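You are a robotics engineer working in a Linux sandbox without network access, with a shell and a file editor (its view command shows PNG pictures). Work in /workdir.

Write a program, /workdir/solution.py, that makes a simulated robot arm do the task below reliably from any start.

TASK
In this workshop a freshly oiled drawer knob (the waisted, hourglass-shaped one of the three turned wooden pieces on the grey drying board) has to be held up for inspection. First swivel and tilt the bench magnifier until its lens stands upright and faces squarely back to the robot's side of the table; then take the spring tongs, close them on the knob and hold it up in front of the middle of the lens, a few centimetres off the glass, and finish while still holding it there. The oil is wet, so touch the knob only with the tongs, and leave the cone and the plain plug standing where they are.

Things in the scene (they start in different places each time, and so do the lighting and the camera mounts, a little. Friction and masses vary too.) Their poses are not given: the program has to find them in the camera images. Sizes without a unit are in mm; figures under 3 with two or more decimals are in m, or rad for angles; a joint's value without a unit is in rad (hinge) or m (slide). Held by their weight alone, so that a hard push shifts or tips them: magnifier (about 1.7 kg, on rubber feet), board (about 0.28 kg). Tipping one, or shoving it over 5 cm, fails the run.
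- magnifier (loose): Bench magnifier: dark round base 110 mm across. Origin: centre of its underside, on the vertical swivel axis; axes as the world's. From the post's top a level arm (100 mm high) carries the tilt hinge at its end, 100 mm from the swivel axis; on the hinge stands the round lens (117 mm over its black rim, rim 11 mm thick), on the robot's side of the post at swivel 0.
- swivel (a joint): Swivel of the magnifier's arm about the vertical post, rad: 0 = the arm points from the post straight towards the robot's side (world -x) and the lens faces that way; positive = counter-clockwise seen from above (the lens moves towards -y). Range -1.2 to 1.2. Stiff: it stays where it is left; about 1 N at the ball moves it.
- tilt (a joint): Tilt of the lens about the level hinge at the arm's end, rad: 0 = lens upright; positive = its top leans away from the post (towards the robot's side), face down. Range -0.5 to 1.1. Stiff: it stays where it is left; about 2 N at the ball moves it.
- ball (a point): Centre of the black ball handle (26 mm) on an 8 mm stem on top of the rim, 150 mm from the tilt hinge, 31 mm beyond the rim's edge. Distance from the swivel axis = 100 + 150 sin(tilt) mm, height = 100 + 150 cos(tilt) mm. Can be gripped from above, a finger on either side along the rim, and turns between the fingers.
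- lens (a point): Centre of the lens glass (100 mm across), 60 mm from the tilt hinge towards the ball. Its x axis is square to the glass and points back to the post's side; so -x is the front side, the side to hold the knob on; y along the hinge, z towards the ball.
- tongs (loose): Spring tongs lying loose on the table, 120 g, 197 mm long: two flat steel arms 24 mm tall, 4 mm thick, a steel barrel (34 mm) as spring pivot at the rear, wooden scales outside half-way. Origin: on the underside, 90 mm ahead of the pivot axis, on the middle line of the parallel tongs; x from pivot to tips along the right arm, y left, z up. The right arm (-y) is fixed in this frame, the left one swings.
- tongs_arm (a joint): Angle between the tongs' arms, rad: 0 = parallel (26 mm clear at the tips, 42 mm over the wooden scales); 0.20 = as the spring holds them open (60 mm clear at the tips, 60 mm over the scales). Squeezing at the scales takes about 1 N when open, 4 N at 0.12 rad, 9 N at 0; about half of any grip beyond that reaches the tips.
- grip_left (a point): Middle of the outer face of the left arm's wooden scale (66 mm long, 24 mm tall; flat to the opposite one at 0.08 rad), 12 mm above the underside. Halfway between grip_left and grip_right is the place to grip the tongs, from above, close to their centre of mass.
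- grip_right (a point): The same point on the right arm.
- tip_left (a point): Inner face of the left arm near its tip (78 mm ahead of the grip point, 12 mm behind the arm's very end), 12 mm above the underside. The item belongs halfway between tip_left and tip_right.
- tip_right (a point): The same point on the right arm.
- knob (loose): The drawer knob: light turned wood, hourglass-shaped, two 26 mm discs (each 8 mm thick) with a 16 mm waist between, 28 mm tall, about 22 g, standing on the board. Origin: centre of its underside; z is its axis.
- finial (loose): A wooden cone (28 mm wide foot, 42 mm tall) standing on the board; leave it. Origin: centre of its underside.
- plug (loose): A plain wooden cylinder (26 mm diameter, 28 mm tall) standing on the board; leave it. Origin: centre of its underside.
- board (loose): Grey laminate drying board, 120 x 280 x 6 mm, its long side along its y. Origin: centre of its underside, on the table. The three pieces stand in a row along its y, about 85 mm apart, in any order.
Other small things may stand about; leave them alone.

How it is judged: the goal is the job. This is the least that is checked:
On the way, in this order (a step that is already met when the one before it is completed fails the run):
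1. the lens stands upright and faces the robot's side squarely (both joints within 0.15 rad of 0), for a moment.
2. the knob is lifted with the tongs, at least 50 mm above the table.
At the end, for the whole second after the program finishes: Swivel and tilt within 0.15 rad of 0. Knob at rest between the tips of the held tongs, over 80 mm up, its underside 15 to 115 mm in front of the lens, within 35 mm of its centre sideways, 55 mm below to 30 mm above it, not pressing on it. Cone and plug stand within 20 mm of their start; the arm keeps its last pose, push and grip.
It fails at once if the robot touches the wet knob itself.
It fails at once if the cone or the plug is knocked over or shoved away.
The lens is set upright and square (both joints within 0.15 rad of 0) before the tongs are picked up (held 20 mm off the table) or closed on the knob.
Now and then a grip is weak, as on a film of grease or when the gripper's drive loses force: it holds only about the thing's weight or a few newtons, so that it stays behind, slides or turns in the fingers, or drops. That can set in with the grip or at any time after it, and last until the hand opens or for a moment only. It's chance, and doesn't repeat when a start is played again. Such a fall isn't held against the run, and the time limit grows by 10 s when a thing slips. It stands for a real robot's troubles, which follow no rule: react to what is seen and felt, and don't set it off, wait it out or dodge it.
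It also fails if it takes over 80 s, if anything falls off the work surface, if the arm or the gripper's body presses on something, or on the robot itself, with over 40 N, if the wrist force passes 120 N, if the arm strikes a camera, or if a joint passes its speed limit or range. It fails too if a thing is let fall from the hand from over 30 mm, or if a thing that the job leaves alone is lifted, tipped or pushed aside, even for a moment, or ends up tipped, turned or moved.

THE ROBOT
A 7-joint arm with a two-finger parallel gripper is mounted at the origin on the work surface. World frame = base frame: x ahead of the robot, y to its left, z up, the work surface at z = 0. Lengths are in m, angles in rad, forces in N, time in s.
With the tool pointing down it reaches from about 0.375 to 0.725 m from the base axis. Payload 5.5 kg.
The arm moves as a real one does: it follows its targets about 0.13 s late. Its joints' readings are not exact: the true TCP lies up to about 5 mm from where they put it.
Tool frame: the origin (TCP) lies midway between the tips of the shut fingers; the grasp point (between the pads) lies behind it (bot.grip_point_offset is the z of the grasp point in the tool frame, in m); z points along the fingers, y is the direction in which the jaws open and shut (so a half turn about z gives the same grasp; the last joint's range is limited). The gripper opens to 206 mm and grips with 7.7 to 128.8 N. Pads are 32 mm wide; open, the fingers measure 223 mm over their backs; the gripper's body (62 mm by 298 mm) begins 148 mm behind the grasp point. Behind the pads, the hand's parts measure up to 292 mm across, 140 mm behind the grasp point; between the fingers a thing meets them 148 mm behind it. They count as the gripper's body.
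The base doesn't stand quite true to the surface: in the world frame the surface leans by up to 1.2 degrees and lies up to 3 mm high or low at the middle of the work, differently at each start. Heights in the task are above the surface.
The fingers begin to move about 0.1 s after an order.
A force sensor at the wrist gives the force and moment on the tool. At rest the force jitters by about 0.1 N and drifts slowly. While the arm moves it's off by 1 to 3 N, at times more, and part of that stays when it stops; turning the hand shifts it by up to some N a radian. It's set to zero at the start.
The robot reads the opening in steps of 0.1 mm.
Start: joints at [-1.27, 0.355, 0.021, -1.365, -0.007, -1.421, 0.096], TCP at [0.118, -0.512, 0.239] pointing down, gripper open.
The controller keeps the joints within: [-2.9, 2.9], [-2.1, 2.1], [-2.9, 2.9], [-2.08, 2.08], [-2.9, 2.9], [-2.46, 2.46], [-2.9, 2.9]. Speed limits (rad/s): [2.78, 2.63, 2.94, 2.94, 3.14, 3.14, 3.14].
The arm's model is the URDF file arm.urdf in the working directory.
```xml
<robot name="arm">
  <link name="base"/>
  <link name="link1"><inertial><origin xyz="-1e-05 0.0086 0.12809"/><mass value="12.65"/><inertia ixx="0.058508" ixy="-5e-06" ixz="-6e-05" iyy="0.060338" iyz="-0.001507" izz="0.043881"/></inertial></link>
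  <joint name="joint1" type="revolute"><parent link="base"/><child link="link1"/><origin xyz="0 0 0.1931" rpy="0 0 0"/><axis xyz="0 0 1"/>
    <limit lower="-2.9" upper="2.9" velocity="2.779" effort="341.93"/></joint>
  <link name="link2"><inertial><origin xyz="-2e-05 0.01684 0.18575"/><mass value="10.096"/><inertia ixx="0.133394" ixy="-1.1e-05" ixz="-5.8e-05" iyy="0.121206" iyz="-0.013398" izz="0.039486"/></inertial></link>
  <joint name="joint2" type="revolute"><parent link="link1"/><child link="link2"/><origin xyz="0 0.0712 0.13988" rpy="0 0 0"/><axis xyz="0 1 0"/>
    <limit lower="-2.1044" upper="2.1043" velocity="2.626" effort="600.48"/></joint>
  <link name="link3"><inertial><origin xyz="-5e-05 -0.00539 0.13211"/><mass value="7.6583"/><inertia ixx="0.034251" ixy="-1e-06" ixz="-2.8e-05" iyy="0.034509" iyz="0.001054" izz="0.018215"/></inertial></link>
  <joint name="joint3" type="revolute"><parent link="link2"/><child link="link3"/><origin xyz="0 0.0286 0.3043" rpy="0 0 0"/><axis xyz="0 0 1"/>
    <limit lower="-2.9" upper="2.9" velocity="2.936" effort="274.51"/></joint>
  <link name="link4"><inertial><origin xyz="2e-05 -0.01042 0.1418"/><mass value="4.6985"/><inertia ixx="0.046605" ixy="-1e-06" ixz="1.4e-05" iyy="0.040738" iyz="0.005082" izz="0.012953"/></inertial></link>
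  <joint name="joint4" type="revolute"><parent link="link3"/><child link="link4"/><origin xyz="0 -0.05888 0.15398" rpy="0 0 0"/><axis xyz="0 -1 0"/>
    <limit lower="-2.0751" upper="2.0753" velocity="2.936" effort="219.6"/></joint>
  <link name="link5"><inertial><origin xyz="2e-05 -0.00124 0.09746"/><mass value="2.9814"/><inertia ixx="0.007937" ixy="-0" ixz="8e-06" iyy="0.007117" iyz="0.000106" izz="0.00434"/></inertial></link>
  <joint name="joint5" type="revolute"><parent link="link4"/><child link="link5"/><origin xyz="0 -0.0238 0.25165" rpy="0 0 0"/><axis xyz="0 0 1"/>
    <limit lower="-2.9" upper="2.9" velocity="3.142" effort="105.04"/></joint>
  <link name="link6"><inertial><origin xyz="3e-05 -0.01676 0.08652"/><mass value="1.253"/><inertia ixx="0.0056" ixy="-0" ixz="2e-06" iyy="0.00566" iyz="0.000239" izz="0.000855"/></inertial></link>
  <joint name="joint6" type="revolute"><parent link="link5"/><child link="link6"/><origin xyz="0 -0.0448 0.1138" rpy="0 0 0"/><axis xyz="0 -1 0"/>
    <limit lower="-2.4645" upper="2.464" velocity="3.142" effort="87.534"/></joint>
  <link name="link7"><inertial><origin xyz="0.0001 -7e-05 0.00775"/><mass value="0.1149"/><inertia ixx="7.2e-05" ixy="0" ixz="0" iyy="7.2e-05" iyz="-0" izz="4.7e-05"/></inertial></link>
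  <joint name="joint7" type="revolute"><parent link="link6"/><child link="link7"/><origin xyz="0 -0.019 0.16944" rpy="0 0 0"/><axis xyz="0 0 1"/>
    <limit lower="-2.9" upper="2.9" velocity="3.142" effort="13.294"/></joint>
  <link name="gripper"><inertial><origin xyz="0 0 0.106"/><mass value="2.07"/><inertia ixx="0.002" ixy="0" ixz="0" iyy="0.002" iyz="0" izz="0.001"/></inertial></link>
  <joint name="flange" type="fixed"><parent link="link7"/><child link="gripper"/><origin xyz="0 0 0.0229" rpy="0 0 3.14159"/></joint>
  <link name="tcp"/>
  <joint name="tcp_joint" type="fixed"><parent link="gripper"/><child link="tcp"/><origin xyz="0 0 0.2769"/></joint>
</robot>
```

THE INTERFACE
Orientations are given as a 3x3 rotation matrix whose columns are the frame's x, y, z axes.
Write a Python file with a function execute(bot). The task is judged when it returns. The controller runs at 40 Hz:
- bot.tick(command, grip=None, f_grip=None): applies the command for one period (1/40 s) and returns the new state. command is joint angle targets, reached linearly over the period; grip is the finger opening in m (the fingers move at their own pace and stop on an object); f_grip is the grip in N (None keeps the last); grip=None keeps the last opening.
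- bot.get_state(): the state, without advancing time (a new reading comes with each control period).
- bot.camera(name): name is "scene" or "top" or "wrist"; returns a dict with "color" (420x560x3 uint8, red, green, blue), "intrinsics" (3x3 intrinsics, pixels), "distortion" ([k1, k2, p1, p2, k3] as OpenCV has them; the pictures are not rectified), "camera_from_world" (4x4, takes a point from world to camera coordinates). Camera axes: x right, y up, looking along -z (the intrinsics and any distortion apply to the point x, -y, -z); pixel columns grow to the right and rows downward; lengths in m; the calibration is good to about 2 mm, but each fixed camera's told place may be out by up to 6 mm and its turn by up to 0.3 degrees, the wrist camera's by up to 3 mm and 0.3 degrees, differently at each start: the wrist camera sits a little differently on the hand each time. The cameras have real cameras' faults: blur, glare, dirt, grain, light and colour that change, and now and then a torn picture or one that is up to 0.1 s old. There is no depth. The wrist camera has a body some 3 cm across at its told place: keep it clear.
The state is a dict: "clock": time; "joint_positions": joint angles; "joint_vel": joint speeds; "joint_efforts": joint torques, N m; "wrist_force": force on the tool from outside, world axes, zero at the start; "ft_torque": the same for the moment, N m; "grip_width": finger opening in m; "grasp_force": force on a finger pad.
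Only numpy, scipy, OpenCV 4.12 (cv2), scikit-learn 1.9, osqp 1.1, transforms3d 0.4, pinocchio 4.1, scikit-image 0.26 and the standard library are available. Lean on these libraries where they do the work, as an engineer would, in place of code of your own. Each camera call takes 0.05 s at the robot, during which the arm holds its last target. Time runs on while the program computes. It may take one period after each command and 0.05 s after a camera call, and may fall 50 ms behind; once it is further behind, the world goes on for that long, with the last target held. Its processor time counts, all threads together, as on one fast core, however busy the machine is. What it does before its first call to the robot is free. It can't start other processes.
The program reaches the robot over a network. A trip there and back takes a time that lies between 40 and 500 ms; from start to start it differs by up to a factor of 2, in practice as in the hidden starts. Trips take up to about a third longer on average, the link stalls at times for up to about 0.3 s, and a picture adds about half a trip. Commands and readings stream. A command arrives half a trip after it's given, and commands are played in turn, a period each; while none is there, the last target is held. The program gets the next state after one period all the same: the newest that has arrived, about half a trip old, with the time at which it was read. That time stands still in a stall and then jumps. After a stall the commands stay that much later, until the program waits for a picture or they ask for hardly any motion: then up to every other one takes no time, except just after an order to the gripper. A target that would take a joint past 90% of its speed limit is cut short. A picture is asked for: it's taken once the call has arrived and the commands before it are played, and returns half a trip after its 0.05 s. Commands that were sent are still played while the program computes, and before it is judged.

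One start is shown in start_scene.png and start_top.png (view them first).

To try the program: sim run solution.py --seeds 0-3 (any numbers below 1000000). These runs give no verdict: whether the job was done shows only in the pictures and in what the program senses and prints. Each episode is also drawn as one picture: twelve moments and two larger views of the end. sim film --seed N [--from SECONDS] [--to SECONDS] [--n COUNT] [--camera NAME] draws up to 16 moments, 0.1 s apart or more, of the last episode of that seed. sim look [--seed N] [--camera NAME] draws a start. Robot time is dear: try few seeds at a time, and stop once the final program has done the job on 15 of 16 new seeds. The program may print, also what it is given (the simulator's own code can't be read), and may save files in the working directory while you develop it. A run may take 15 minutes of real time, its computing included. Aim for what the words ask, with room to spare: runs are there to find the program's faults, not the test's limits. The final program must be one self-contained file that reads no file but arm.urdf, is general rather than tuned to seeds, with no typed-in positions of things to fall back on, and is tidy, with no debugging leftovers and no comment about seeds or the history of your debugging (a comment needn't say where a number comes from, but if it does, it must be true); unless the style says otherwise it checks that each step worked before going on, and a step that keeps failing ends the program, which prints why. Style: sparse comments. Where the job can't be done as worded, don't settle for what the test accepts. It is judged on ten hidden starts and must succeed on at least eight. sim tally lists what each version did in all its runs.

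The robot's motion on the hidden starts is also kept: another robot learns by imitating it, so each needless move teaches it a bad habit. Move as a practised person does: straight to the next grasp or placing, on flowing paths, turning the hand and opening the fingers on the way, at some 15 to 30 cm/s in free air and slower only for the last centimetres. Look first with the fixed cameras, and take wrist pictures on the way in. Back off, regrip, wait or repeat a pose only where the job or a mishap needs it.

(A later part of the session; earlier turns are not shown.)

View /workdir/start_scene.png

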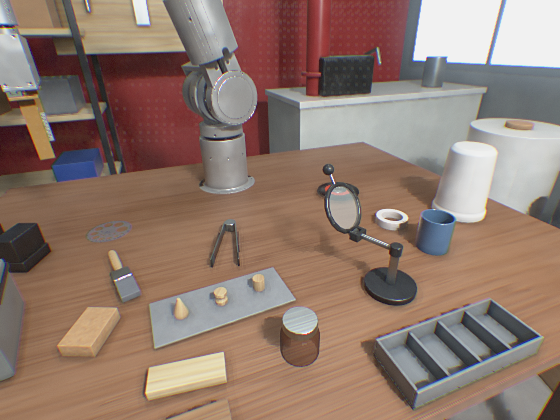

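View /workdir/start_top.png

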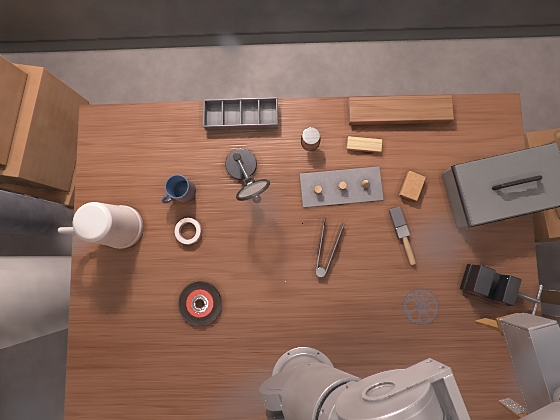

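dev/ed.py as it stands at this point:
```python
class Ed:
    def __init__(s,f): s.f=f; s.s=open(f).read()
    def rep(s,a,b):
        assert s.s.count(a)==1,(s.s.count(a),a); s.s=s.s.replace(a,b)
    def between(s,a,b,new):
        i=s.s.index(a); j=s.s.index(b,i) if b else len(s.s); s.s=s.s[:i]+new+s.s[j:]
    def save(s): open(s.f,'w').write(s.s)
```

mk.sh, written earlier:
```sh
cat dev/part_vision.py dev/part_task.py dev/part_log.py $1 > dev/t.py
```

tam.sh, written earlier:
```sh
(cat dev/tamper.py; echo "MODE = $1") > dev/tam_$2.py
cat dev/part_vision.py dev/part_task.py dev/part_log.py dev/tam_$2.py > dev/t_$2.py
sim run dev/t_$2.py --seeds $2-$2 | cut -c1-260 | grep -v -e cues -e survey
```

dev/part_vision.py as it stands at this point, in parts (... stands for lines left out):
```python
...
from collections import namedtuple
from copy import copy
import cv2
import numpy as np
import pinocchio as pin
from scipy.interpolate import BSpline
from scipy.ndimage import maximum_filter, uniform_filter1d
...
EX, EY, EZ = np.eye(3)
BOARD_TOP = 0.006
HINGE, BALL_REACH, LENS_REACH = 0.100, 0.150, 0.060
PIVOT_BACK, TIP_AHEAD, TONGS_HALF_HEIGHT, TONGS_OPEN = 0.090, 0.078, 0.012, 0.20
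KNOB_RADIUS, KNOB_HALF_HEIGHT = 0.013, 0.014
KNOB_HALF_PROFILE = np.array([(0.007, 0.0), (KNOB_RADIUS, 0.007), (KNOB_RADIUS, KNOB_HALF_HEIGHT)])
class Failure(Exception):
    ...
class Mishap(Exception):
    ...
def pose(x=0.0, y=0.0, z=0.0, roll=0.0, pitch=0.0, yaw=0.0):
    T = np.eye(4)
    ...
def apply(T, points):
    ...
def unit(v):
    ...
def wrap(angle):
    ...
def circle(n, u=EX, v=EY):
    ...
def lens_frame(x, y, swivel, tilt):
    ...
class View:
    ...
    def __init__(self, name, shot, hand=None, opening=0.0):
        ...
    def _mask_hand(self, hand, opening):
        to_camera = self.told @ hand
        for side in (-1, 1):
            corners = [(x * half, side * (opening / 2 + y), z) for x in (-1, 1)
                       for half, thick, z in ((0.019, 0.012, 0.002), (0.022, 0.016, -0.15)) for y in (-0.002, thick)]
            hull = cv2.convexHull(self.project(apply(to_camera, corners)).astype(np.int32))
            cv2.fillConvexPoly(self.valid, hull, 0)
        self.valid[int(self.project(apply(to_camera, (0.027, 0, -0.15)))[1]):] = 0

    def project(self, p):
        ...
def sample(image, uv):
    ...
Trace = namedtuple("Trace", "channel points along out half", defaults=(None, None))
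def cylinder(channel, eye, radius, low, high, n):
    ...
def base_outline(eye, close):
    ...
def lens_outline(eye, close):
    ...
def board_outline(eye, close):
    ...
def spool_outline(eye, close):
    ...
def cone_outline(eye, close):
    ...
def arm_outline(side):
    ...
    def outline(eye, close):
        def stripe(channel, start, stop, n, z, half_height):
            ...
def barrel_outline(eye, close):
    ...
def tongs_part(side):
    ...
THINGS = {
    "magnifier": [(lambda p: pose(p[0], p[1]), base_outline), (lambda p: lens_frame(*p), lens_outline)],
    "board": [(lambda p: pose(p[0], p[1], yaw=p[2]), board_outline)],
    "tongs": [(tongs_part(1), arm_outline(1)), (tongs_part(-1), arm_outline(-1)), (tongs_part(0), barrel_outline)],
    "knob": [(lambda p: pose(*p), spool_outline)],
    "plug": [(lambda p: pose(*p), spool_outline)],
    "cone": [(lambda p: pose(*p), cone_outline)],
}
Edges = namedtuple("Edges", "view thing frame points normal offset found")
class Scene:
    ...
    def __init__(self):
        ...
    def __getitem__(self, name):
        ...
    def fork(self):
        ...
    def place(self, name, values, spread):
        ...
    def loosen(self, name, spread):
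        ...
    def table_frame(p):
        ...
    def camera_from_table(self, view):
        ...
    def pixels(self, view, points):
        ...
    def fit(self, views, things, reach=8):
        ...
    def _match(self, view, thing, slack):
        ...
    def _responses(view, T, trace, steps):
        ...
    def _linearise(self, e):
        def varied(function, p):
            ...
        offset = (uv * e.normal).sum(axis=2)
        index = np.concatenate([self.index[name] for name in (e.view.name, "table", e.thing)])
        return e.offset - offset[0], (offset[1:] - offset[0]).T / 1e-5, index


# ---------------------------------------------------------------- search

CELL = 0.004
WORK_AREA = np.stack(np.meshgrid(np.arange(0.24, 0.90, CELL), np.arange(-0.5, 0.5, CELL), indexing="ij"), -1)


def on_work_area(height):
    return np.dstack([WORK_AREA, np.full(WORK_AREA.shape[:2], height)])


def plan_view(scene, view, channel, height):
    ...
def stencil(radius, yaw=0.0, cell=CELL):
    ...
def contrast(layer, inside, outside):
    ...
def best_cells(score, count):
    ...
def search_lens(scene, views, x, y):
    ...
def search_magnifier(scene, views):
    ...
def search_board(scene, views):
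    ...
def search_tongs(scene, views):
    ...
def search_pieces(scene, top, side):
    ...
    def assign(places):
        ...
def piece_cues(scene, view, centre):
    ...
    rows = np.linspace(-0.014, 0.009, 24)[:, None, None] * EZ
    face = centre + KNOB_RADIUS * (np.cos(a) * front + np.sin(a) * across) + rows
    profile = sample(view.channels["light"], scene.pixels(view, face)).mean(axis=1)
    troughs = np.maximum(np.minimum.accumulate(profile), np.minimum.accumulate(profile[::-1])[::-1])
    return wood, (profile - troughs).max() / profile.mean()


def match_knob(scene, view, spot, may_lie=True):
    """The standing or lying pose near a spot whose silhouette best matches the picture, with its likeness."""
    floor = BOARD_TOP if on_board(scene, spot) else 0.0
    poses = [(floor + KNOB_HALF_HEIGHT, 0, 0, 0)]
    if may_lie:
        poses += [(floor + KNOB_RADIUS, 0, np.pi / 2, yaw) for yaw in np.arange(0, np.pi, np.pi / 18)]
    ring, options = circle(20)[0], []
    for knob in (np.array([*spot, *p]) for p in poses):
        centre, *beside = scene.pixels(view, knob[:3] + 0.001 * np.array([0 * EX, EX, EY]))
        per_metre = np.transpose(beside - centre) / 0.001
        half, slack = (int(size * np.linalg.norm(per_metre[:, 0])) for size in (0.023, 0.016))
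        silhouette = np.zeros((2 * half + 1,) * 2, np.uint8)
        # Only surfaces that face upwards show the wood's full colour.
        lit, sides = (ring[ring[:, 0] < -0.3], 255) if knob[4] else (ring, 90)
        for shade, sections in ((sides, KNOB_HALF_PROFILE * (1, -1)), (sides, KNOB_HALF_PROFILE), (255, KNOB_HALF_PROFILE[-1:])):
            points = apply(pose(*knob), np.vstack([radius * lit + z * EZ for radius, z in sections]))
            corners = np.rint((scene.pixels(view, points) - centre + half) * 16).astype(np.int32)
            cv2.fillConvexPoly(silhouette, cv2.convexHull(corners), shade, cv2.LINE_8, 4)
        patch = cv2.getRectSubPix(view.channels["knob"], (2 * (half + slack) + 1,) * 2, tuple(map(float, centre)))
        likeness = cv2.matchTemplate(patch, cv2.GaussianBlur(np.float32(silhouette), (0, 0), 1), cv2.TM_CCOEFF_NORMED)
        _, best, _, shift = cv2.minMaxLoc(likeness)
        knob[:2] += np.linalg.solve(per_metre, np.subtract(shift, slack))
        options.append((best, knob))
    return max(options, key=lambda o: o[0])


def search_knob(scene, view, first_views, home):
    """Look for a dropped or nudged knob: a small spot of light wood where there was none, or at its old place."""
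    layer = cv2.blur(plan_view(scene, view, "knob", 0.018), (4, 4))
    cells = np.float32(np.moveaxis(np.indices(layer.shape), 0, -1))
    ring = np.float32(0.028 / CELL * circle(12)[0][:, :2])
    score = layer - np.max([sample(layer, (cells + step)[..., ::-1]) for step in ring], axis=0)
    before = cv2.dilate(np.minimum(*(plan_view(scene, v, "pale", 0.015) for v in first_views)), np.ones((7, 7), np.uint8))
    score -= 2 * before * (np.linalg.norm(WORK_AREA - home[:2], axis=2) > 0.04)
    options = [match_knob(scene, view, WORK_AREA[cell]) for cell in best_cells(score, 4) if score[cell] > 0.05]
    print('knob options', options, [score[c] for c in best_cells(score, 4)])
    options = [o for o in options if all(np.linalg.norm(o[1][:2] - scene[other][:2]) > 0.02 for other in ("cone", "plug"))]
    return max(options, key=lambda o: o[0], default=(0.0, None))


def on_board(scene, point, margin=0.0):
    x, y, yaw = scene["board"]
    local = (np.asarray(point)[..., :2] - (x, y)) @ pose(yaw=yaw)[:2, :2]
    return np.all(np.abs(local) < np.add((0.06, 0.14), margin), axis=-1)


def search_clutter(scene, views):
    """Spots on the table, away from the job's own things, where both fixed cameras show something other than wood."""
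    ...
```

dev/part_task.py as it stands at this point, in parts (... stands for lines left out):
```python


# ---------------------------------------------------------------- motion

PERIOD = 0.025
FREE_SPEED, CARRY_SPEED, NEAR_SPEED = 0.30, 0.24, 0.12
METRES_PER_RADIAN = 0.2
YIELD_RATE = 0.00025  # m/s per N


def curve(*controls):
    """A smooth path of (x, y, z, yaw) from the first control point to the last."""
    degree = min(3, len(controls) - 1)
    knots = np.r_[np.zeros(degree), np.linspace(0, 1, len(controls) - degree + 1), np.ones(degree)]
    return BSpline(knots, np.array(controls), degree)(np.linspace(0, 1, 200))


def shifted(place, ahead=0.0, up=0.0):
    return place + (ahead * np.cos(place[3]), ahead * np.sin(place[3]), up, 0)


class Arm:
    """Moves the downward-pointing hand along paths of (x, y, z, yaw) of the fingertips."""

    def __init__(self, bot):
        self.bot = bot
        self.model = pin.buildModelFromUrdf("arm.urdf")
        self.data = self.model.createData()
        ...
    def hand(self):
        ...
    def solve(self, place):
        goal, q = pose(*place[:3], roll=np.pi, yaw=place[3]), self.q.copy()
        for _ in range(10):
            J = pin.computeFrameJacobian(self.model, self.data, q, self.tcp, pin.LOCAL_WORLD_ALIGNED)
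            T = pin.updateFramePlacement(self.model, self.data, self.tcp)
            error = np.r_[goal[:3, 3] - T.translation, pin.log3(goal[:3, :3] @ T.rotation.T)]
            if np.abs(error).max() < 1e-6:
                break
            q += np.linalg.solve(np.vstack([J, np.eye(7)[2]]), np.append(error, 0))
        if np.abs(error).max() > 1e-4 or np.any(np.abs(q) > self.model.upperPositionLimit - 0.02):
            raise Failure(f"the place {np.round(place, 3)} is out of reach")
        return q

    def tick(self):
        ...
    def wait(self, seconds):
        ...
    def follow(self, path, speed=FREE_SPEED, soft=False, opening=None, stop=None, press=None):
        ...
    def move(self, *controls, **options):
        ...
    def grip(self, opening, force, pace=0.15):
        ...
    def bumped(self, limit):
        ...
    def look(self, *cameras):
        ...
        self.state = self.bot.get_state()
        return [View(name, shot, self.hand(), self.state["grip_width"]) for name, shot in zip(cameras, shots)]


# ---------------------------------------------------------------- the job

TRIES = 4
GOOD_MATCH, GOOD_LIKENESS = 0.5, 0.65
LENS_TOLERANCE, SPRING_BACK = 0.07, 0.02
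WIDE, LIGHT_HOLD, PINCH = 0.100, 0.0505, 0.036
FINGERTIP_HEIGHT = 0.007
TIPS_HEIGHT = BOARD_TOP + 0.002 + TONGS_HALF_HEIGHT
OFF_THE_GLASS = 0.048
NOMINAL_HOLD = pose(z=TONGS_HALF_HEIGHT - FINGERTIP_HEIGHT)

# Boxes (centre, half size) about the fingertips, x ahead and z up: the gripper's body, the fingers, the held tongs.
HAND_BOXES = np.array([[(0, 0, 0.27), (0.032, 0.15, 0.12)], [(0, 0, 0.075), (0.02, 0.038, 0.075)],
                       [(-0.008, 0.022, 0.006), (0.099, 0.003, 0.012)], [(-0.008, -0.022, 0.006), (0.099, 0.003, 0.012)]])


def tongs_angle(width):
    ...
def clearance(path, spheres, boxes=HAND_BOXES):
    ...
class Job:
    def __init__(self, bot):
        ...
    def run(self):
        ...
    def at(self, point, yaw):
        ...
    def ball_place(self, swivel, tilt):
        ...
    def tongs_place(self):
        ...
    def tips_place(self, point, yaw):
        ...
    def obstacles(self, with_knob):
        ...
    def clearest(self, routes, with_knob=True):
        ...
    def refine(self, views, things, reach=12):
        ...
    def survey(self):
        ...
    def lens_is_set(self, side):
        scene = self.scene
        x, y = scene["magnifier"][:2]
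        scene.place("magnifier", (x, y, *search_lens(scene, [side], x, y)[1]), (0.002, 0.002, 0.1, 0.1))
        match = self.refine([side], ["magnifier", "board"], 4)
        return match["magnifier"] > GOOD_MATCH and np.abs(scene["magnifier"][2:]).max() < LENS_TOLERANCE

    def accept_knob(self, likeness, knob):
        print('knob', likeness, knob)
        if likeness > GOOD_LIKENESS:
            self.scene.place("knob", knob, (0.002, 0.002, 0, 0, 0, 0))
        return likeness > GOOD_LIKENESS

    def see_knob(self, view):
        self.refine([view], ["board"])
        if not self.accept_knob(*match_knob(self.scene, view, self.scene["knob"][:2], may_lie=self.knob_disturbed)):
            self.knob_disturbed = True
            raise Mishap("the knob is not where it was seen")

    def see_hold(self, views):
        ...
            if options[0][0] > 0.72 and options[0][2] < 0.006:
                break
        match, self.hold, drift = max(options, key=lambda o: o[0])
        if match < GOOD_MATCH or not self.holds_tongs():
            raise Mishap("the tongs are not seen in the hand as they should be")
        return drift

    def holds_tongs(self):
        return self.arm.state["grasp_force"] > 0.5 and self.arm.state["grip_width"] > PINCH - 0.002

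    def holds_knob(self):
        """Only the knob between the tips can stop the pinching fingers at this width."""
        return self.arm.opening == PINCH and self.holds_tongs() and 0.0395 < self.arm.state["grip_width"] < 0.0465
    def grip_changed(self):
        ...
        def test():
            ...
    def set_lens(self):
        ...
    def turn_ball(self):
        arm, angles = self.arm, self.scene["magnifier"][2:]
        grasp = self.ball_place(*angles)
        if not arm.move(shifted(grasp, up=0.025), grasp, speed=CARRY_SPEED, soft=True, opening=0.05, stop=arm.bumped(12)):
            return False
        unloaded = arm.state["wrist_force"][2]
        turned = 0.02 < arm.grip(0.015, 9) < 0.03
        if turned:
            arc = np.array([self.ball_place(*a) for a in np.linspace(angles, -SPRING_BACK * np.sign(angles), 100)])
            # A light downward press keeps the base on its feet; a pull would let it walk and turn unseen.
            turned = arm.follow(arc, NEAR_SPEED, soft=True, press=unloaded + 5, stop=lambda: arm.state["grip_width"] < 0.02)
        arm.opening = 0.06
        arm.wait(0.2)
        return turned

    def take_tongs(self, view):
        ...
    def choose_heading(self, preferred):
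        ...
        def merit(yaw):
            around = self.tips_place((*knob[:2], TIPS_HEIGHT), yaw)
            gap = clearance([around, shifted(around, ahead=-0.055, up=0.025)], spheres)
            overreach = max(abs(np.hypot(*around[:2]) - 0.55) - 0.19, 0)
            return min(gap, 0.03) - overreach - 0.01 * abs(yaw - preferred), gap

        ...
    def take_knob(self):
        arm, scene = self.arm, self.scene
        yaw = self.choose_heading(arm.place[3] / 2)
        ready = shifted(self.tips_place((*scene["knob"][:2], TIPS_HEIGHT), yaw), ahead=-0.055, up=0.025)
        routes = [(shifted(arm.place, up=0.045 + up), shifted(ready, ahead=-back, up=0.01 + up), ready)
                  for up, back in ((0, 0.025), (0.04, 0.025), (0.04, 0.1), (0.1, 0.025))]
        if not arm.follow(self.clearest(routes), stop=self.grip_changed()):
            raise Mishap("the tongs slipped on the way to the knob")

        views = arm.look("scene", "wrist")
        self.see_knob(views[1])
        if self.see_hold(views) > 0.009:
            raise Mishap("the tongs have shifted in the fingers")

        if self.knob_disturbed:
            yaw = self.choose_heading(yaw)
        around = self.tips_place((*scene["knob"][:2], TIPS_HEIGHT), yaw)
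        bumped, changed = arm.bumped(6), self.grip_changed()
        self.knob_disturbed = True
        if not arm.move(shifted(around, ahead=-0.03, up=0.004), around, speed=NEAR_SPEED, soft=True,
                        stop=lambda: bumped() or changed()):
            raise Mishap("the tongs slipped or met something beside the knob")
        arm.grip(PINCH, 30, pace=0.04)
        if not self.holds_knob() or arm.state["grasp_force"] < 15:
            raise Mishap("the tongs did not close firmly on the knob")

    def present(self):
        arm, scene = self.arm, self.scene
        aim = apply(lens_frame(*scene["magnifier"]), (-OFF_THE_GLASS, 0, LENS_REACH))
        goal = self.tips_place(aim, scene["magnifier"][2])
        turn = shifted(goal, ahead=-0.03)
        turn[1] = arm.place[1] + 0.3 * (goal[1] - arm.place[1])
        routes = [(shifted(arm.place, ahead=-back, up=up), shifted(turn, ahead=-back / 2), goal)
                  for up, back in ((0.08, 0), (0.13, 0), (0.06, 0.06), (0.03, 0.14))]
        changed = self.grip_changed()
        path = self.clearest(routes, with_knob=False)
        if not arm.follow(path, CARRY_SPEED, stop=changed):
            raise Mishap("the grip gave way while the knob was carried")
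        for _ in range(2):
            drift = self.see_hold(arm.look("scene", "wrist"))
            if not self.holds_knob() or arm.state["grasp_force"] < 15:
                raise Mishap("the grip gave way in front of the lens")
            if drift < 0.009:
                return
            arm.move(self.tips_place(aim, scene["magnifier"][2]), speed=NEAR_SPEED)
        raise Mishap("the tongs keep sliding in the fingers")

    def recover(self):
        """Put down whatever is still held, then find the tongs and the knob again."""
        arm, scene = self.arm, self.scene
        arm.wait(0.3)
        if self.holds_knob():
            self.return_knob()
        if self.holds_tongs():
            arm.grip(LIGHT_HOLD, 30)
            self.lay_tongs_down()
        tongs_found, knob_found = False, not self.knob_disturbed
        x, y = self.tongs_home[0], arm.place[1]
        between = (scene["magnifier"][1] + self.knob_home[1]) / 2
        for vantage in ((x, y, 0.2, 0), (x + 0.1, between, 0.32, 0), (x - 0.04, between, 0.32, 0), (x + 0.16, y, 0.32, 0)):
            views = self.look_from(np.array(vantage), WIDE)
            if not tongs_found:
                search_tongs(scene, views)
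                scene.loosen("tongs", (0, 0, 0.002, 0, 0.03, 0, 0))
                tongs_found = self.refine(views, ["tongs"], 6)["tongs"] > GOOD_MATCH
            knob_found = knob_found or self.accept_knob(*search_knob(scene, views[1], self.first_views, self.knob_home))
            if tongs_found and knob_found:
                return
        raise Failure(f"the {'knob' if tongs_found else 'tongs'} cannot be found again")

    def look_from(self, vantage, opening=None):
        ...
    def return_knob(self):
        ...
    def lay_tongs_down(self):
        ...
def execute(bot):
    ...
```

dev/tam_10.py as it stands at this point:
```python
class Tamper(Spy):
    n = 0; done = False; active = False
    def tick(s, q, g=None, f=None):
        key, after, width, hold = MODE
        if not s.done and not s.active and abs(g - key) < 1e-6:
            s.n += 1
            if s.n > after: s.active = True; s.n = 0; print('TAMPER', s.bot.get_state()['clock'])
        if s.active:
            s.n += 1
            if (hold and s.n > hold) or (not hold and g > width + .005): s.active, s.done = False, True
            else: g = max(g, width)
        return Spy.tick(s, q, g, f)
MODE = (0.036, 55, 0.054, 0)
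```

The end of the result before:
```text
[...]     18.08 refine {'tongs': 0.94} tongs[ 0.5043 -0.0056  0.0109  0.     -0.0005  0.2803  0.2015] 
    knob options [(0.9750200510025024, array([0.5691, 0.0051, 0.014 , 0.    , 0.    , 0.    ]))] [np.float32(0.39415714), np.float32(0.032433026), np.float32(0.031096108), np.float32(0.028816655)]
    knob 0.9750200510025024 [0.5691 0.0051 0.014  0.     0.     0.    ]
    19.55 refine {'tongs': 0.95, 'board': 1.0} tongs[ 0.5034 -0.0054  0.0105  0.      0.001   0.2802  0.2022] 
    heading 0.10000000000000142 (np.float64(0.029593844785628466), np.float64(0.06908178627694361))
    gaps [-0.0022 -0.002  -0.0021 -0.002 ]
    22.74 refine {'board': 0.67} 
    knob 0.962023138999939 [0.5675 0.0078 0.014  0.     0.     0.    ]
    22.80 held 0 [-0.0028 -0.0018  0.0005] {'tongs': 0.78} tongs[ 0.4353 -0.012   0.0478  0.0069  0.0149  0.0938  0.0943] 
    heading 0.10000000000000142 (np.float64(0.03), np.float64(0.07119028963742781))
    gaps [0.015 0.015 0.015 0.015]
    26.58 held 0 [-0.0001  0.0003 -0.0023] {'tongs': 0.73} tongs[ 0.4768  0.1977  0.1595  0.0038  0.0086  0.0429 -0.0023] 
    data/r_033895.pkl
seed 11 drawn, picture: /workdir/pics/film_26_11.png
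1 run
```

```bash
cd /workdir; cat dev/part_vision.py dev/part_task.py > dev/sol.py; python3 - <<'E'
import sys,pickle; sys.path.insert(0,'dev')
from sol import *
np.set_printoptions(precision=3,suppress=True)
class B:
    def get_state(s): return dict(joint_positions=np.array([0,.5,0,-1.6,0,-1.03,0]),grip_width=.1)
a=Arm(B())
for z in (0.0,.05,.1,.2,.32):
    ok=[]
    for r in np.arange(.25,.95,.005):
        try: a.solve(np.array([r,0,z,0])); ok.append(r)
        except Failure: pass
    print(z,ok[0],ok[-1])
R=pickle.load(open('data/r_010246.pkl','rb'))
out=[]
for c in R['shots']:
    if c['name']=='wrist' and 20<c['state']['clock']<26:
        v=View(c['name'],c,*c['args']); out.append(np.hstack([c['color'][...,::-1],np.dstack([np.clip(v.channels['knob']*600,0,255).astype(np.uint8)]*3)]))
cv2.imwrite('data/show.png',np.vstack(out))
E
```

View /workdir/data/show.png

```text
0.0 0.41500000000000015 0.8100000000000005
0.05 0.39500000000000013 0.8000000000000005
0.1 0.3700000000000001 0.7900000000000005
0.2 0.28 0.7500000000000004
0.32 0.25 0.6850000000000004
```

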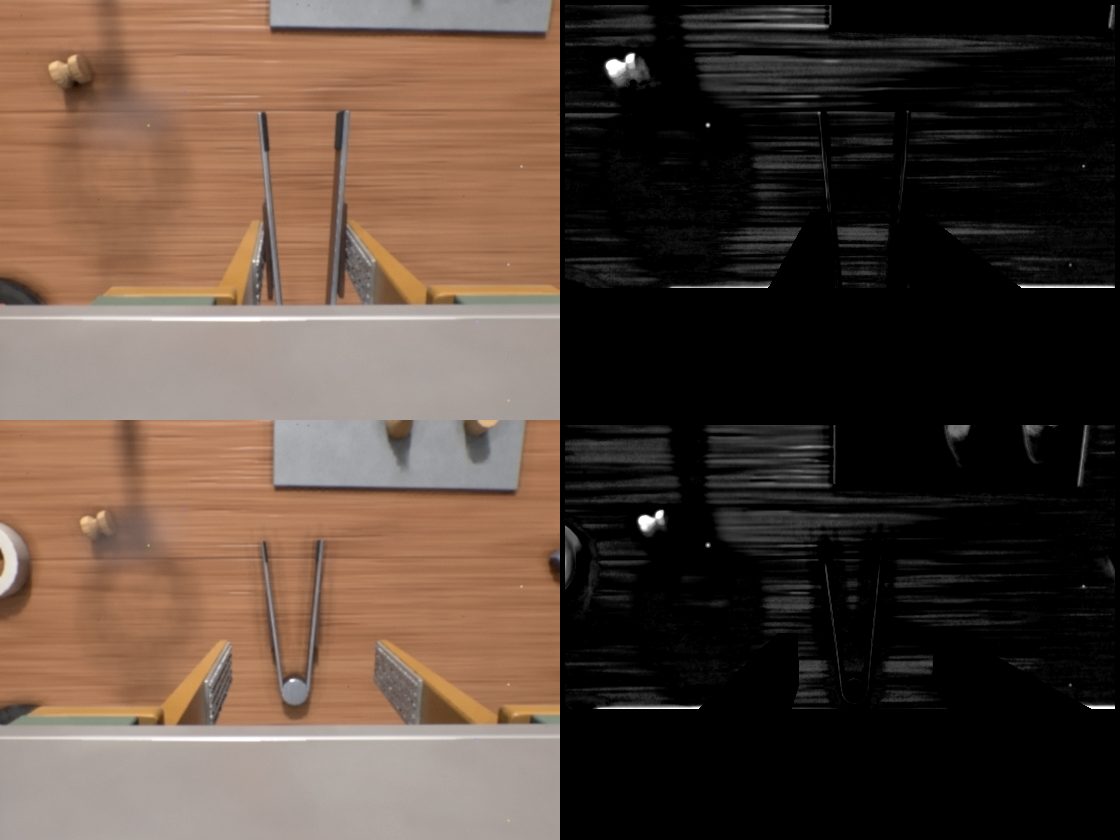

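```bash
cd /workdir; python3 - <<'E'
import sys; sys.path.insert(0,'dev')
from ed import Ed
e=Ed('dev/part_vision.py')
e.rep('(0.027, 0, -0.15)','(0.029, 0, -0.15)')
e.between('    options = [match_knob(scene, view, WORK_AREA','\n\ndef on_board','''    print('knob scores', [score[c] for c in best_cells(score, 4)])
    for cell in best_cells(score, 5):
        if score[cell] > 0.1:
            likeness, knob = match_knob(scene, view, WORK_AREA[cell])
            if likeness > GOOD_LIKENESS and all(np.linalg.norm(knob[:2] - scene[other][:2]) > 0.02 for other in ("cone", "plug")):
                return knob
    return None
''')
e.rep('''def match_knob(scene, view, spot, may_lie=True):
    """The standing or lying pose near a spot whose silhouette best matches the picture, with its likeness."""''','''def match_knob(scene, view, spot, may_lie=True):
    """The standing or lying pose near a spot whose silhouette matches the picture, or None."""''')
e.rep('''    return max(options, key=lambda o: o[0])


def search_knob''','''    best, knob = max(options, key=lambda o: o[0])
    print('knob', best, knob)
    return knob if best > GOOD_LIKENESS else None


def search_knob''')
e.between('            likeness, knob = match_knob','                return knob\n    return None','''            knob = match_knob(scene, view, WORK_AREA[cell])
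            if knob is not None and all(np.linalg.norm(knob[:2] - scene[other][:2]) > 0.02 for other in ("cone", "plug")):
''')
e.rep('CELL = 0.004\n','GOOD_MATCH, GOOD_LIKENESS = 0.5, 0.65\nCELL = 0.004\n')
e.save()
e=Ed('dev/part_task.py')
e.rep('GOOD_MATCH, GOOD_LIKENESS = 0.5, 0.65\n','')
e.between('    def accept_knob','    def see_knob','''    def accept_knob(self, knob):
        if knob is not None:
            self.scene.place("knob", knob, (0.002, 0.002, 0, 0, 0, 0))
        return knob is not None

''')
e.s=e.s.replace('accept_knob(*','accept_knob(')
e.rep('''        goal, q = pose(*place[:3], roll=np.pi, yaw=place[3]), self.q.copy()
''','''        """Joint angles for a place; beyond the upright hand's reach, the hand leans as little as it must."""
        goal, q = pose(*place[:3], roll=np.pi, yaw=place[3]), self.q.copy()
        lean = overreach(place) / WRIST_TO_TIPS * unit(np.cross(place[:3], EZ))
        goal[:3, :3] = pin.exp3(lean) @ goal[:3, :3]
''')
e.rep('''class Arm:''','''def overreach(place):
    """How far a place lies outside (+) or inside (-) the ring that the upright hand reaches with ease."""
    heights, radius = (0, 0.1, 0.2, 0.32), np.hypot(*place[:2])
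    inner, outer = (np.interp(place[2], heights, r) for r in ((0.419, 0.374, 0.29, 0.26), (0.785, 0.765, 0.725, 0.66)))
    return radius - np.clip(radius, inner, outer)


class Arm:''')
e.rep('METRES_PER_RADIAN = 0.2\n','METRES_PER_RADIAN = 0.2\nWRIST_TO_TIPS = 0.47\n')
e.rep('''            gap = clearance([around, shifted(around, ahead=-0.055, up=0.025)], spheres)
            overreach = max(abs(np.hypot(*around[:2]) - 0.55) - 0.19, 0)
            return min(gap, 0.03) - overreach - 0.01 * abs(yaw - preferred), gap
''','''            places = [around, shifted(around, *STAND_OFF)]
            gap = clearance(places, spheres)
            return min(gap, 0.03) - max(abs(overreach(p)) for p in places) - 0.01 * abs(yaw - preferred), gap
''')
e.rep('yaw), ahead=-0.055, up=0.025)','yaw), *STAND_OFF)')
e.rep('OFF_THE_GLASS = 0.048\n','STAND_OFF = (-0.055, 0.025)\nOFF_THE_GLASS = 0.048\n')
e.save()
E
cat dev/part_vision.py dev/part_task.py > dev/sol.py; python3 - <<'E'
import sys; sys.path.insert(0,'dev')
from sol import *
class B:
    def get_state(s): return dict(joint_positions=np.array([0,.5,0,-1.6,0,-1.03,0]),grip_width=.1)
a=Arm(B())
for z in (0.0,.05,.1,.15,.2,.32):
    ok=[]
    for r in np.arange(.25,.95,.005):
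        try: a.solve(np.array([r,0,z,0])); ok.append(r)
        except Failure: pass
    print(z,round(ok[0],3),round(ok[-1],3),len(ok))
E
sh dev/tam.sh "(0.036, 55, 0.054, 0)" 10; sh dev/tam.sh "(0.015, 35, 0.04, 0)" 13;  sh dev/tam.sh "(0.036, 0, 0.053, 0)" 14
```

```text
0.0 0.29 0.945 132
0.05 0.31 0.945 128
0.1 0.26 0.945 138
0.15 0.26 0.945 138
0.2 0.25 0.945 140
0.32 0.25 0.945 140
seed 10: ran (35.38 s, 0.57 s of it while the program computed)
  peaks (forces smoothed over 0.04 s; joint_speed as a share of its limit): {'wrist_N': 15.24, 'joint_speed': 0.41}
  printed:
    4.54 refine {'magnifier': 0.79, 'board': 1.0} magnifier[0.7418 0.1889 0.4644 0.5996] 
    10.56 refine {'magnifier': 0.94, 'board': 0.94} magnifier[ 0.7421  0.1889 -0.0058  0.0107] 
    10.56 refine {'tongs': 0.95, 'board': 1.0} tongs[ 0.4389  0.0046  0.012   0.     -0.     -0.124   0.2024] 
    heading 0.10000000000000142 (np.float64(0.028389771661734862), np.float64(0.0370317388336751))
    gaps [0.015 0.015 0.015 0.015]
    14.04 refine {'board': 1.0} 
    knob 0.979363203048706 [ 0.655 -0.028  0.02   0.     0.     0.   ]
    14.04 held 0 [-0.0002  0.0052 -0.0006] {'tongs': 0.74} tongs[ 0.5217 -0.0369  0.0451 -0.0072  0.0104  0.1298  0.0939] 
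    gaps [0.015 0.015 0.015 0.015]
    TAMPER 16.975
    Mishap: the grip gave way while the knob was carried
    gaps [0.015 0.015 0.015]
    21.16 refine {'board': 0.96} 
    knob scores [np.float32(0.30489627), np.float32(0.06024927), np.float32(0.03770028), np.float32(0.02307292)]
    knob 0.9125106334686279 [0.5449 0.2011 0.014  0.     0.     0.    ]
    gaps [0.015 0.015]
    gaps [0.015 0.015 0.015]
    25.10 refine {'board': 0.96} 
    25.18 refine {'tongs': 0.94} tongs[0.4414 0.007  0.011  0.     0.0025 0.0211 0.2023] 
    knob scores [np.float32(0.14148954), np.float32(0.05861257), np.float32(0.03795981), np.float32(0.021969229)]
    knob 0.8508557677268982 [0.5458 0.2004 0.014  0.     0.     0.    ]
    26.66 refine {'tongs': 1.0, 'board': 1.0} tongs[0.4406 0.0076 0.0109 0.     0.0025 0.0214 0.2026] 
    heading 1.3322676295501878e-15 (np.float64(0.02987559562655493), np.float64(0.08374874011250404))
    gaps [0.015 0.015 0.015 0.015]
    30.31 refine {'board': 0.0} 
    knob 0.9406008124351501 [0.5458 0.2011 0.014  0.     0.     0.    ]
    30.37 held 0 [0.0014 0.0054 0.0018] {'tongs': 0.8} tongs[ 0.4127  0.2026  0.0471 -0.0099 -0.0076  0.0327  0.0906] 
    heading 1.3322676295501878e-15 (np.float64(0.03), np.float64(0.08670989936366807))
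    gaps [0.015 0.015 0.015 0.015]
    33.92 held 0 [-0.0053 -0.0002  0.0006] {'tongs': 0.71} tongs[ 0.5109  0.1895  0.1603 -0.0098 -0.0032 -0.008  -0.0083] 
    33.97 held 0.25 [-0.002  -0.0015 -0.0236] {'tongs': 0.63} tongs[ 0.5149  0.1874  0.1487 -0.0141  0.1539 -0.0177  0.0088] 
    33.97 held -0.25 [-0.0036  0.0006  0.0153] {'tongs': 0.62} tongs[ 0.514   0.1885  0.1568 -0.0126 -0.2307  0.0085 -0.0115] 
    33.97 held 0.5 [-0.0067 -0.0016 -0.0308] {'tongs': 0.45} tongs[ 0.5134  0.1878  0.1579 -0.0154  0.3683 -0.0238  0.0063] 
    34.02 held -0.5 [-0.0092  0.0012  0.0365] {'tongs': 0.32} tongs[ 0.5176  0.189   0.155  -0.0131 -0.5521  0.0263 -0.0158] 
    data/r_010246.pkl
seed 10 drawn, picture: /workdir/pics/film_27_10.png
1 run
seed 13: ran (30.33 s, 0.19 s of it while the program computed)
  peaks (forces smoothed over 0.04 s; joint_speed as a share of its limit): {'wrist_N': 18.4, 'joint_speed': 0.38}
  printed:
    4.76 refine {'magnifier': 0.82, 'board': 1.0} magnifier[0.738  0.2409 0.5143 0.4242] 
    TAMPER 6.7833
    11.04 refine {'magnifier': 0.92, 'board': 0.92} magnifier[0.7382 0.2408 0.34   0.5189] 
    13.25 refine {'magnifier': 0.88, 'board': 1.0} magnifier[0.7381 0.2412 0.3421 0.5235] 
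    19.57 refine {'magnifier': 0.95, 'board': 0.92} magnifier[0.738  0.2415 0.0013 0.0179] 
    19.57 refine {'tongs': 0.96, 'board': 1.0} tongs[ 0.4547 -0.0725  0.012   0.      0.      0.3401  0.2021] 
    heading 0.2000000000000015 (np.float64(0.02971584115765544), np.float64(0.04842571134202214))
    gaps [0.015 0.015 0.015 0.015]
    23.57 refine {'board': 0.96} 
    knob 0.9714030027389526 [ 0.6891 -0.2019  0.02    0.      0.      0.    ]
    23.57 held 0 [-0.0038 -0.0031 -0.0023] {'tongs': 0.78} tongs[ 0.5558 -0.2282  0.046   0.0013  0.0165  0.1855  0.0979] 
    gaps [0.015 0.015 0.015 0.015]
    28.97 held 0 [-0.0006  0.0006  0.0007] {'tongs': 0.73} tongs[ 0.5093  0.2396  0.1617  0.0055  0.0147  0.0022 -0.0026] 
    data/r_026259.pkl
seed 13 drawn, picture: /workdir/pics/film_28_13.png
1 run
seed 14: ran (37.73 s, 0.53 s of it while the program computed)
  peaks (forces smoothed over 0.04 s; joint_speed as a share of its limit): {'wrist_N': 18.51, 'joint_speed': 0.35}
  printed:
    4.53 refine {'magnifier': 0.86, 'board': 0.83} magnifier[0.7339 0.2024 0.7524 0.6618] 
    11.12 refine {'magnifier': 0.96, 'board': 0.98} magnifier[0.7337 0.2036 0.0283 0.0073] 
    11.12 refine {'tongs': 0.98, 'board': 1.0} tongs[ 0.4473 -0.0961  0.012  -0.     -0.     -0.3257  0.2016] 
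    heading 0.10000000000000142 (np.float64(0.027366255617173294), np.float64(0.03054720226816128))
    gaps [0.015 0.015 0.015 0.015]
    14.68 refine {'board': 0.95} 
    knob 0.9773598909378052 [ 0.6647 -0.0171  0.02    0.      0.      0.    ]
    14.68 held 0 [-0.0017 -0.      0.0009] {'tongs': 0.78} tongs[ 0.5269 -0.0277  0.0482  0.0148  0.0152  0.1055  0.0951] 
    TAMPER 16.275
    gaps [0.015 0.015 0.015 0.015]
    Mishap: the grip gave way while the knob was carried
    gaps [0.015 0.015 0.015]
    20.50 refine {'board': 0.99} 
    knob scores [np.float32(0.033375904), np.float32(0.021234395), np.float32(0.019337578), np.float32(0.01914863)]
    gaps [0.015 0.015]
    gaps [0.015 0.015 0.015]
    24.38 refine {'board': 0.99} 
    24.46 refine {'tongs': 0.96} tongs[ 0.4484 -0.0919  0.0104  0.      0.0132 -0.0008  0.2014] 
    knob scores [np.float32(0.04106621), np.float32(0.028732356), np.float32(0.024338387), np.float32(0.02113333)]
    gaps [0.015 0.015 0.015]
    26.41 refine {'board': 0.99} 
    knob scores [np.float32(0.4611345), np.float32(0.053924162), np.float32(0.04983218), np.float32(0.03233031)]
    knob 0.9679832458496094 [ 0.6653 -0.0187  0.02    0.      0.      0.    ]
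    28.60 refine {'tongs': 0.95, 'board': 1.0} tongs[ 0.447  -0.0924  0.0105 -0.      0.0113 -0.0026  0.2025] 
    heading 0.2000000000000015 (np.float64(0.027992790761770848), np.float64(0.0424969124991391))
    gaps [0.015 0.015 0.015 0.015]
    32.05 refine {'board': 0.92} 
    knob 0.9750801920890808 [ 0.6644 -0.0175  0.02    0.      0.      0.    ]
    32.12 held 0 [-0.0024 -0.0008 -0.0013] {'tongs': 0.76} tongs[ 0.5322 -0.0466  0.0473  0.003   0.0203  0.2002  0.0965] 
    heading 0.2000000000000015 (np.float64(0.03), np.float64(0.0411776310397863))
    gaps [0.015 0.015 0.015 0.015]
    36.33 held 0 [-0.0007  0.0009  0.0012] {'tongs': 0.8} tongs[ 0.5077  0.1944  0.1625  0.0034  0.0014  0.0347 -0.0036] 
    data/r_001912.pkl
seed 14 drawn, picture: /workdir/pics/film_29_14.png
1 run
```

```bash
cd /workdir; python3 - <<'E'
import sys; sys.path.insert(0,'dev')
from ed import Ed
e=Ed('dev/part_task.py')
e.rep('if self.see_hold(views) > 0.009:','if self.see_hold(views) > SLIP or abs(self.hold[2, 0]) > 0.1:')
e.rep('if drift < 0.009:','if drift < SLIP:')
e.rep('STAND_OFF = (','SLIP = 0.012\nSTAND_OFF = (')
e.rep('((x, y, 0.2, 0), (x + 0.1','((x + 0.04, y, 0.23, 0), (x + 0.1')
e.rep('stop=lambda: arm.state["grip_width"] < 0.02)','stop=lambda: not self.holds_ball())')
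e.rep('''        turned = 0.02 < arm.grip(0.015, 9) < 0.03
''','''        arm.grip(0.015, 9)
        turned = self.holds_ball()
''')
e.rep('''    def holds_tongs''','''    def holds_ball(self):
        return 0.02 < self.arm.state["grip_width"] < 0.03

    def holds_tongs''')
e.save()
E
sh dev/tam.sh "(0.036, 6, 0.07, 30)" 15
cat > dev/ret.py <<'E'
_p = Job.present; _n = []
def present(self):
    _p(self)
    if not _n: _n.append(1); raise Mishap('forced')
Job.present = present
E
sh dev/mk.sh dev/ret.py; sim run dev/t.py --seeds 16-16 | cut -c1-200
```

```text
seed 15: ran (44.03 s, 0.88 s of it while the program computed)
  peaks (forces smoothed over 0.04 s; joint_speed as a share of its limit): {'wrist_N': 17.05, 'joint_speed': 0.4}
  printed:
    4.55 refine {'magnifier': 0.91, 'board': 1.0} magnifier[0.7298 0.2374 0.4285 0.6227] 
    10.64 refine {'magnifier': 0.95, 'board': 0.94} magnifier[ 0.7301  0.2375 -0.0284  0.0179] 
    10.64 refine {'tongs': 0.95, 'board': 1.0} tongs[0.4398 0.0035 0.012  0.     0.     0.1991 0.202 ] 
    heading 0.10000000000000142 (np.float64(0.029997782011034535), np.float64(0.03674838682326019))
    gaps [0.015 0.015 0.015 0.015]
    14.63 refine {'board': 1.0} 
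    knob 0.935424268245697 [ 0.6549 -0.1924  0.02    0.      0.      0.    ]
    14.63 held 0 [-0.0032  0.0042 -0.0001] {'tongs': 0.69} tongs[ 0.5208 -0.203   0.0473 -0.0094  0.0043  0.1209  0.0922] 
    14.68 held 0.25 [-0.0033  0.0041 -0.0003] {'tongs': 0.71} tongs[ 0.5207 -0.2031  0.0471 -0.0109  0.0073  0.1203  0.0922] 
    14.68 held -0.25 [-0.0032  0.0043  0.0038] {'tongs': 0.68} tongs[ 0.5209 -0.2031  0.0488 -0.0103 -0.0243  0.1222  0.0881] 
    14.68 held 0.5 [-0.0042  0.0039 -0.0041] {'tongs': 0.55} tongs[ 0.5202 -0.2032  0.0496 -0.012   0.0843  0.1151  0.0928] 
    14.73 held -0.5 [-0.0155  0.0025  0.0226] {'tongs': 0.48} tongs[ 0.5161 -0.2044  0.0383 -0.0149 -0.3927  0.1102  0.086 ] 
    gaps [0.015 0.015 0.015 0.015]
    TAMPER 16.425
    Mishap: the grip gave way while the knob was carried
    gaps [0.015 0.015 0.015]
    19.07 refine {'board': 0.97} 
    19.14 refine {'tongs': 0.84} tongs[ 0.5784 -0.1964  0.0138  0.     -0.0219  0.0959  0.2018] 
    knob scores [np.float32(0.38607812), np.float32(0.025861207), np.float32(0.02277625), np.float32(0.017149217)]
    knob 0.9177801609039307 [ 0.6546 -0.1875  0.02    0.      0.      0.    ]
    20.77 refine {'tongs': 0.97, 'board': 0.98} tongs[ 0.5784 -0.1984  0.015  -0.     -0.0245  0.1002  0.2034] 
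    heading 0.10000000000000142 (np.float64(0.029509315615907177), np.float64(0.03188848316937586))
    gaps [0.0029 0.0029 0.0029 0.0029]
    24.02 refine {'board': 0.92} 
    knob 0.9419015645980835 [ 0.6555 -0.1902  0.02    0.      0.      0.    ]
    24.10 held 0 [-0.0034  0.0054  0.0067] {'tongs': 0.71} tongs[ 0.5188 -0.2006  0.0517 -0.0078 -0.0367  0.1261  0.0889] 
    24.10 held 0.25 [-0.0034  0.0053  0.0063] {'tongs': 0.73} tongs[ 0.5188 -0.2005  0.0516 -0.0082 -0.0336  0.1256  0.0895] 
    24.15 held -0.25 [-0.002   0.0057  0.0105] {'tongs': 0.55} tongs[ 0.5207 -0.2008  0.047  -0.0052 -0.1384  0.136   0.0907] 
    24.15 held 0.5 [-0.004   0.0049 -0.0036] {'tongs': 0.52} tongs[ 0.5186 -0.2008  0.0505 -0.0091  0.0754  0.1211  0.0978] 
    24.21 held -0.5 [-0.015   0.0049  0.0245] {'tongs': 0.55} tongs[ 0.5127 -0.2022  0.047  -0.013  -0.3142  0.1298  0.0739] 
    heading 0.10000000000000142 (np.float64(0.03), np.float64(0.04028923405027696))
    Mishap: the tongs slipped or met something beside the knob
    gaps [0.015 0.015 0.015]
    28.12 refine {'board': 0.99} 
    knob scores [np.float32(0.027866364), np.float32(0.015490705), np.float32(0.011056914), np.float32(0.00970934)]
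    gaps [0.015 0.015]
    gaps [0.015 0.015 0.015]
    32.12 refine {'board': 0.99} 
    32.19 refine {'tongs': 0.97} tongs[0.4396 0.0111 0.0128 0.     0.0171 0.002  0.201 ] 
    knob scores [np.float32(0.38869056), np.float32(0.035562377), np.float32(0.034791112), np.float32(0.030297797)]
    knob 0.8937296867370605 [ 0.6557 -0.1889  0.02    0.      0.      0.    ]
    33.72 refine {'tongs': 0.95, 'board': 1.0} tongs[0.4372 0.011  0.0125 0.     0.0168 0.001  0.2012] 
    heading 1.3322676295501878e-15 (np.float64(0.0299750699751077), np.float64(0.03351268372477885))
    gaps [0.015 0.015 0.015 0.015]
    37.55 refine {'board': 1.0} 
    knob 0.9258056282997131 [ 0.655  -0.1896  0.02    0.      0.      0.    ]
    37.63 held 0 [ 0.0019  0.0056 -0.0003] {'tongs': 0.7} tongs[ 0.5257 -0.1835  0.0462 -0.0144  0.0043  0.0274  0.0907] 
    37.63 held 0.25 [-0.0028  0.0053 -0.0036] {'tongs': 0.76} tongs[ 0.5216 -0.1836  0.0435 -0.0145  0.01    0.0269  0.0923] 
    37.63 held -0.25 [-0.0028  0.006   0.0106] {'tongs': 0.67} tongs[ 0.5219 -0.1834  0.0506 -0.0169 -0.0789  0.0328  0.0761] 
    37.67 held 0.5 [-0.0041  0.0048 -0.0151] {'tongs': 0.57} tongs[ 0.5217 -0.1835  0.046  -0.0184  0.1883  0.015   0.0983] 
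    37.67 held -0.5 [-0.0104  0.004   0.0314] {'tongs': 0.24} tongs[ 0.52   -0.1848  0.049  -0.0178 -0.3678  0.0264  0.084 ] 
    heading 1.3322676295501878e-15 (np.float64(0.03), np.float64(0.0398350385836911))
    gaps [0.015 0.015 0.015 0.015]
    42.58 held 0 [-0.0057  0.0007 -0.0002] {'tongs': 0.67} tongs[ 0.497   0.2435  0.1601 -0.0099 -0.0016 -0.024  -0.0044] 
    42.62 held 0.25 [-0.0057 -0.0001 -0.0148] {'tongs': 0.59} tongs[ 0.4973  0.2427  0.1527 -0.0112  0.087  -0.0298  0.0066] 
    42.62 held -0.25 [-0.0053  0.0017  0.021 ] {'tongs': 0.54} tongs[ 0.4975  0.2443  0.1698 -0.0111 -0.1454 -0.0172 -0.0189] 
    42.62 held 0.5 [-0.0069 -0.0012 -0.0359] {'tongs': 0.48} tongs[ 0.5001  0.2427  0.1518 -0.0167  0.3517 -0.0485  0.016 ] 
    42.68 held -0.5 [-0.0087  0.0008  0.0323] {'tongs': 0.41} tongs[ 0.5044  0.2437  0.1528 -0.0149 -0.5383 -0.0141 -0.0111] 
    data/r_024804.pkl
seed 15 drawn, picture: /workdir/pics/film_30_15.png
1 run
seed 16: ran (37.13 s, 0.67 s of it while the program computed)
  peaks (forces smoothed over 0.04 s; joint_speed as a share of its limit): {'wrist_N': 12.61, 'joint_speed': 0.33}
  printed:
    cues [0.0445 0.3036 0.3418] [0.0045 0.     0.2056]
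    0.48 survey {'magnifier': 0.95, 'board': 0.99, 'tongs': 0.92} magnifier[0.7255 0.2054 0.5447 0.6397] tongs[ 0.4379 -0.1445  0.012   0.      0.      0.193   0.2005] 
    4.32 refine {'magnifier': 0.88, 'board': 1.0} magnifier[0.7254 0.2053 0.5471 0.6456] 
    10.47 refine {'magnifier': 0.96, 'board': 0.98} magnifier[0.7258 0.2053 0.0104 0.0079] 
    10.47 refine {'tongs': 1.0, 'board': 1.0} tongs[ 0.4385 -0.147   0.012  -0.      0.      0.1868  0.2019] 
    heading 0.10000000000000142 (np.float64(0.02994207343144339), np.float64(0.03904247435467125))
    gaps [0.015 0.015 0.015 0.015]
    13.83 refine {'board': 0.95} 
    knob 0.9735811948776245 [ 0.645  -0.0144  0.02    0.      0.      0.    ]
    13.83 held 0 [-0.0021  0.001   0.0025] {'tongs': 0.76} tongs[ 0.5095 -0.0283  0.0479  0.0111  0.0043  0.1012  0.0906] 
    gaps [0.015 0.015 0.015 0.015]
    17.86 held 0 [-0.0016  0.0004  0.0015] {'tongs': 0.71} tongs[ 0.4973  0.2015  0.1605  0.0112 -0.0146  0.0114 -0.0056] 
    17.92 held 0.25 [-0.0017  0.0002 -0.002 ] {'tongs': 0.68} tongs[ 0.4975  0.2018  0.159   0.0148  0.0172  0.0108 -0.0029] 
    17.92 held -0.25 [-0.001   0.0015  0.0176] {'tongs': 0.61} tongs[ 0.4983  0.2021  0.1662  0.0083 -0.141   0.0188 -0.0157] 
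    17.92 held 0.5 [-0.0039 -0.0016 -0.0259] {'tongs': 0.57} tongs[0.4968 0.2004 0.1472 0.0106 0.1589 0.0032 0.0147] 
    17.96 held -0.5 [-0.0079  0.0014  0.0341] {'tongs': 0.42} tongs[ 0.5028  0.2023  0.1524  0.0128 -0.5567  0.0183 -0.0114] 
    Mishap: forced
    gaps [0.0037 0.015 ]
    gaps [0.015 0.015 0.015]
    22.78 refine {'board': 0.99} 
    knob scores [np.float32(0.06766272), np.float32(0.06338714), np.float32(0.049567193), np.float32(0.03258984)]
    gaps [0.015 0.015]
    gaps [0.015 0.015 0.015]
    26.61 refine {'board': 0.99} 
    26.68 refine {'tongs': 0.95} tongs[ 0.4386 -0.1434  0.0117  0.      0.0082  0.0002  0.2016] 
    knob scores [np.float32(0.41533753), np.float32(0.09587461), np.float32(0.036740653), np.float32(0.024596173)]
    knob 0.9633559584617615 [ 0.6477 -0.0146  0.02    0.      0.      0.    ]
    28.18 refine {'tongs': 0.95, 'board': 1.0} tongs[ 0.437  -0.1436  0.0117  0.      0.0079 -0.001   0.2021] 
    heading 0.10000000000000142 (np.float64(0.02900493139175904), np.float64(0.03697453117559594))
    gaps [0.015 0.015 0.015 0.015]
    31.52 refine {'board': 0.95} 
    knob 0.9720780253410339 [ 0.6463 -0.0141  0.02    0.      0.      0.    ]
    31.60 held 0 [-0.0018  0.001   0.0014] {'tongs': 0.76} tongs[ 0.5131 -0.028   0.0466  0.0133  0.0104  0.1026  0.091 ] 
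    heading 0.10000000000000142 (np.float64(0.03), np.float64(0.03623933739460336))
    gaps [0.015 0.015 0.015 0.015]
    35.67 held 0 [-0.0008  0.0003 -0.0015] {'tongs': 0.66} tongs[ 0.4991  0.2028  0.1588  0.0129  0.0044  0.0117 -0.0026] 
    35.73 held 0.25 [-0.0008  0.0002 -0.0027] {'tongs': 0.64} tongs[ 0.4992  0.2029  0.1583  0.0127  0.0157  0.0117 -0.0018] 
    35.73 held -0.25 [-0.0001  0.0017  0.0185] {'tongs': 0.59} tongs[ 0.5002  0.2036  0.1656  0.0131 -0.1553  0.0189 -0.0153] 
    35.73 held 0.5 [-0.0007 -0.0016 -0.0271] {'tongs': 0.57} tongs[0.5005 0.2019 0.1466 0.0177 0.1653 0.0023 0.0166] 
    35.79 held -0.5 [-0.0077  0.0025  0.0332] {'tongs': 0.31} tongs[ 0.5037  0.2035  0.1516  0.0131 -0.5482  0.0393 -0.0093] 
    data/r_039353.pkl
seed 16 drawn, picture: /workdir/pics/film_31_16.png
1 run
```

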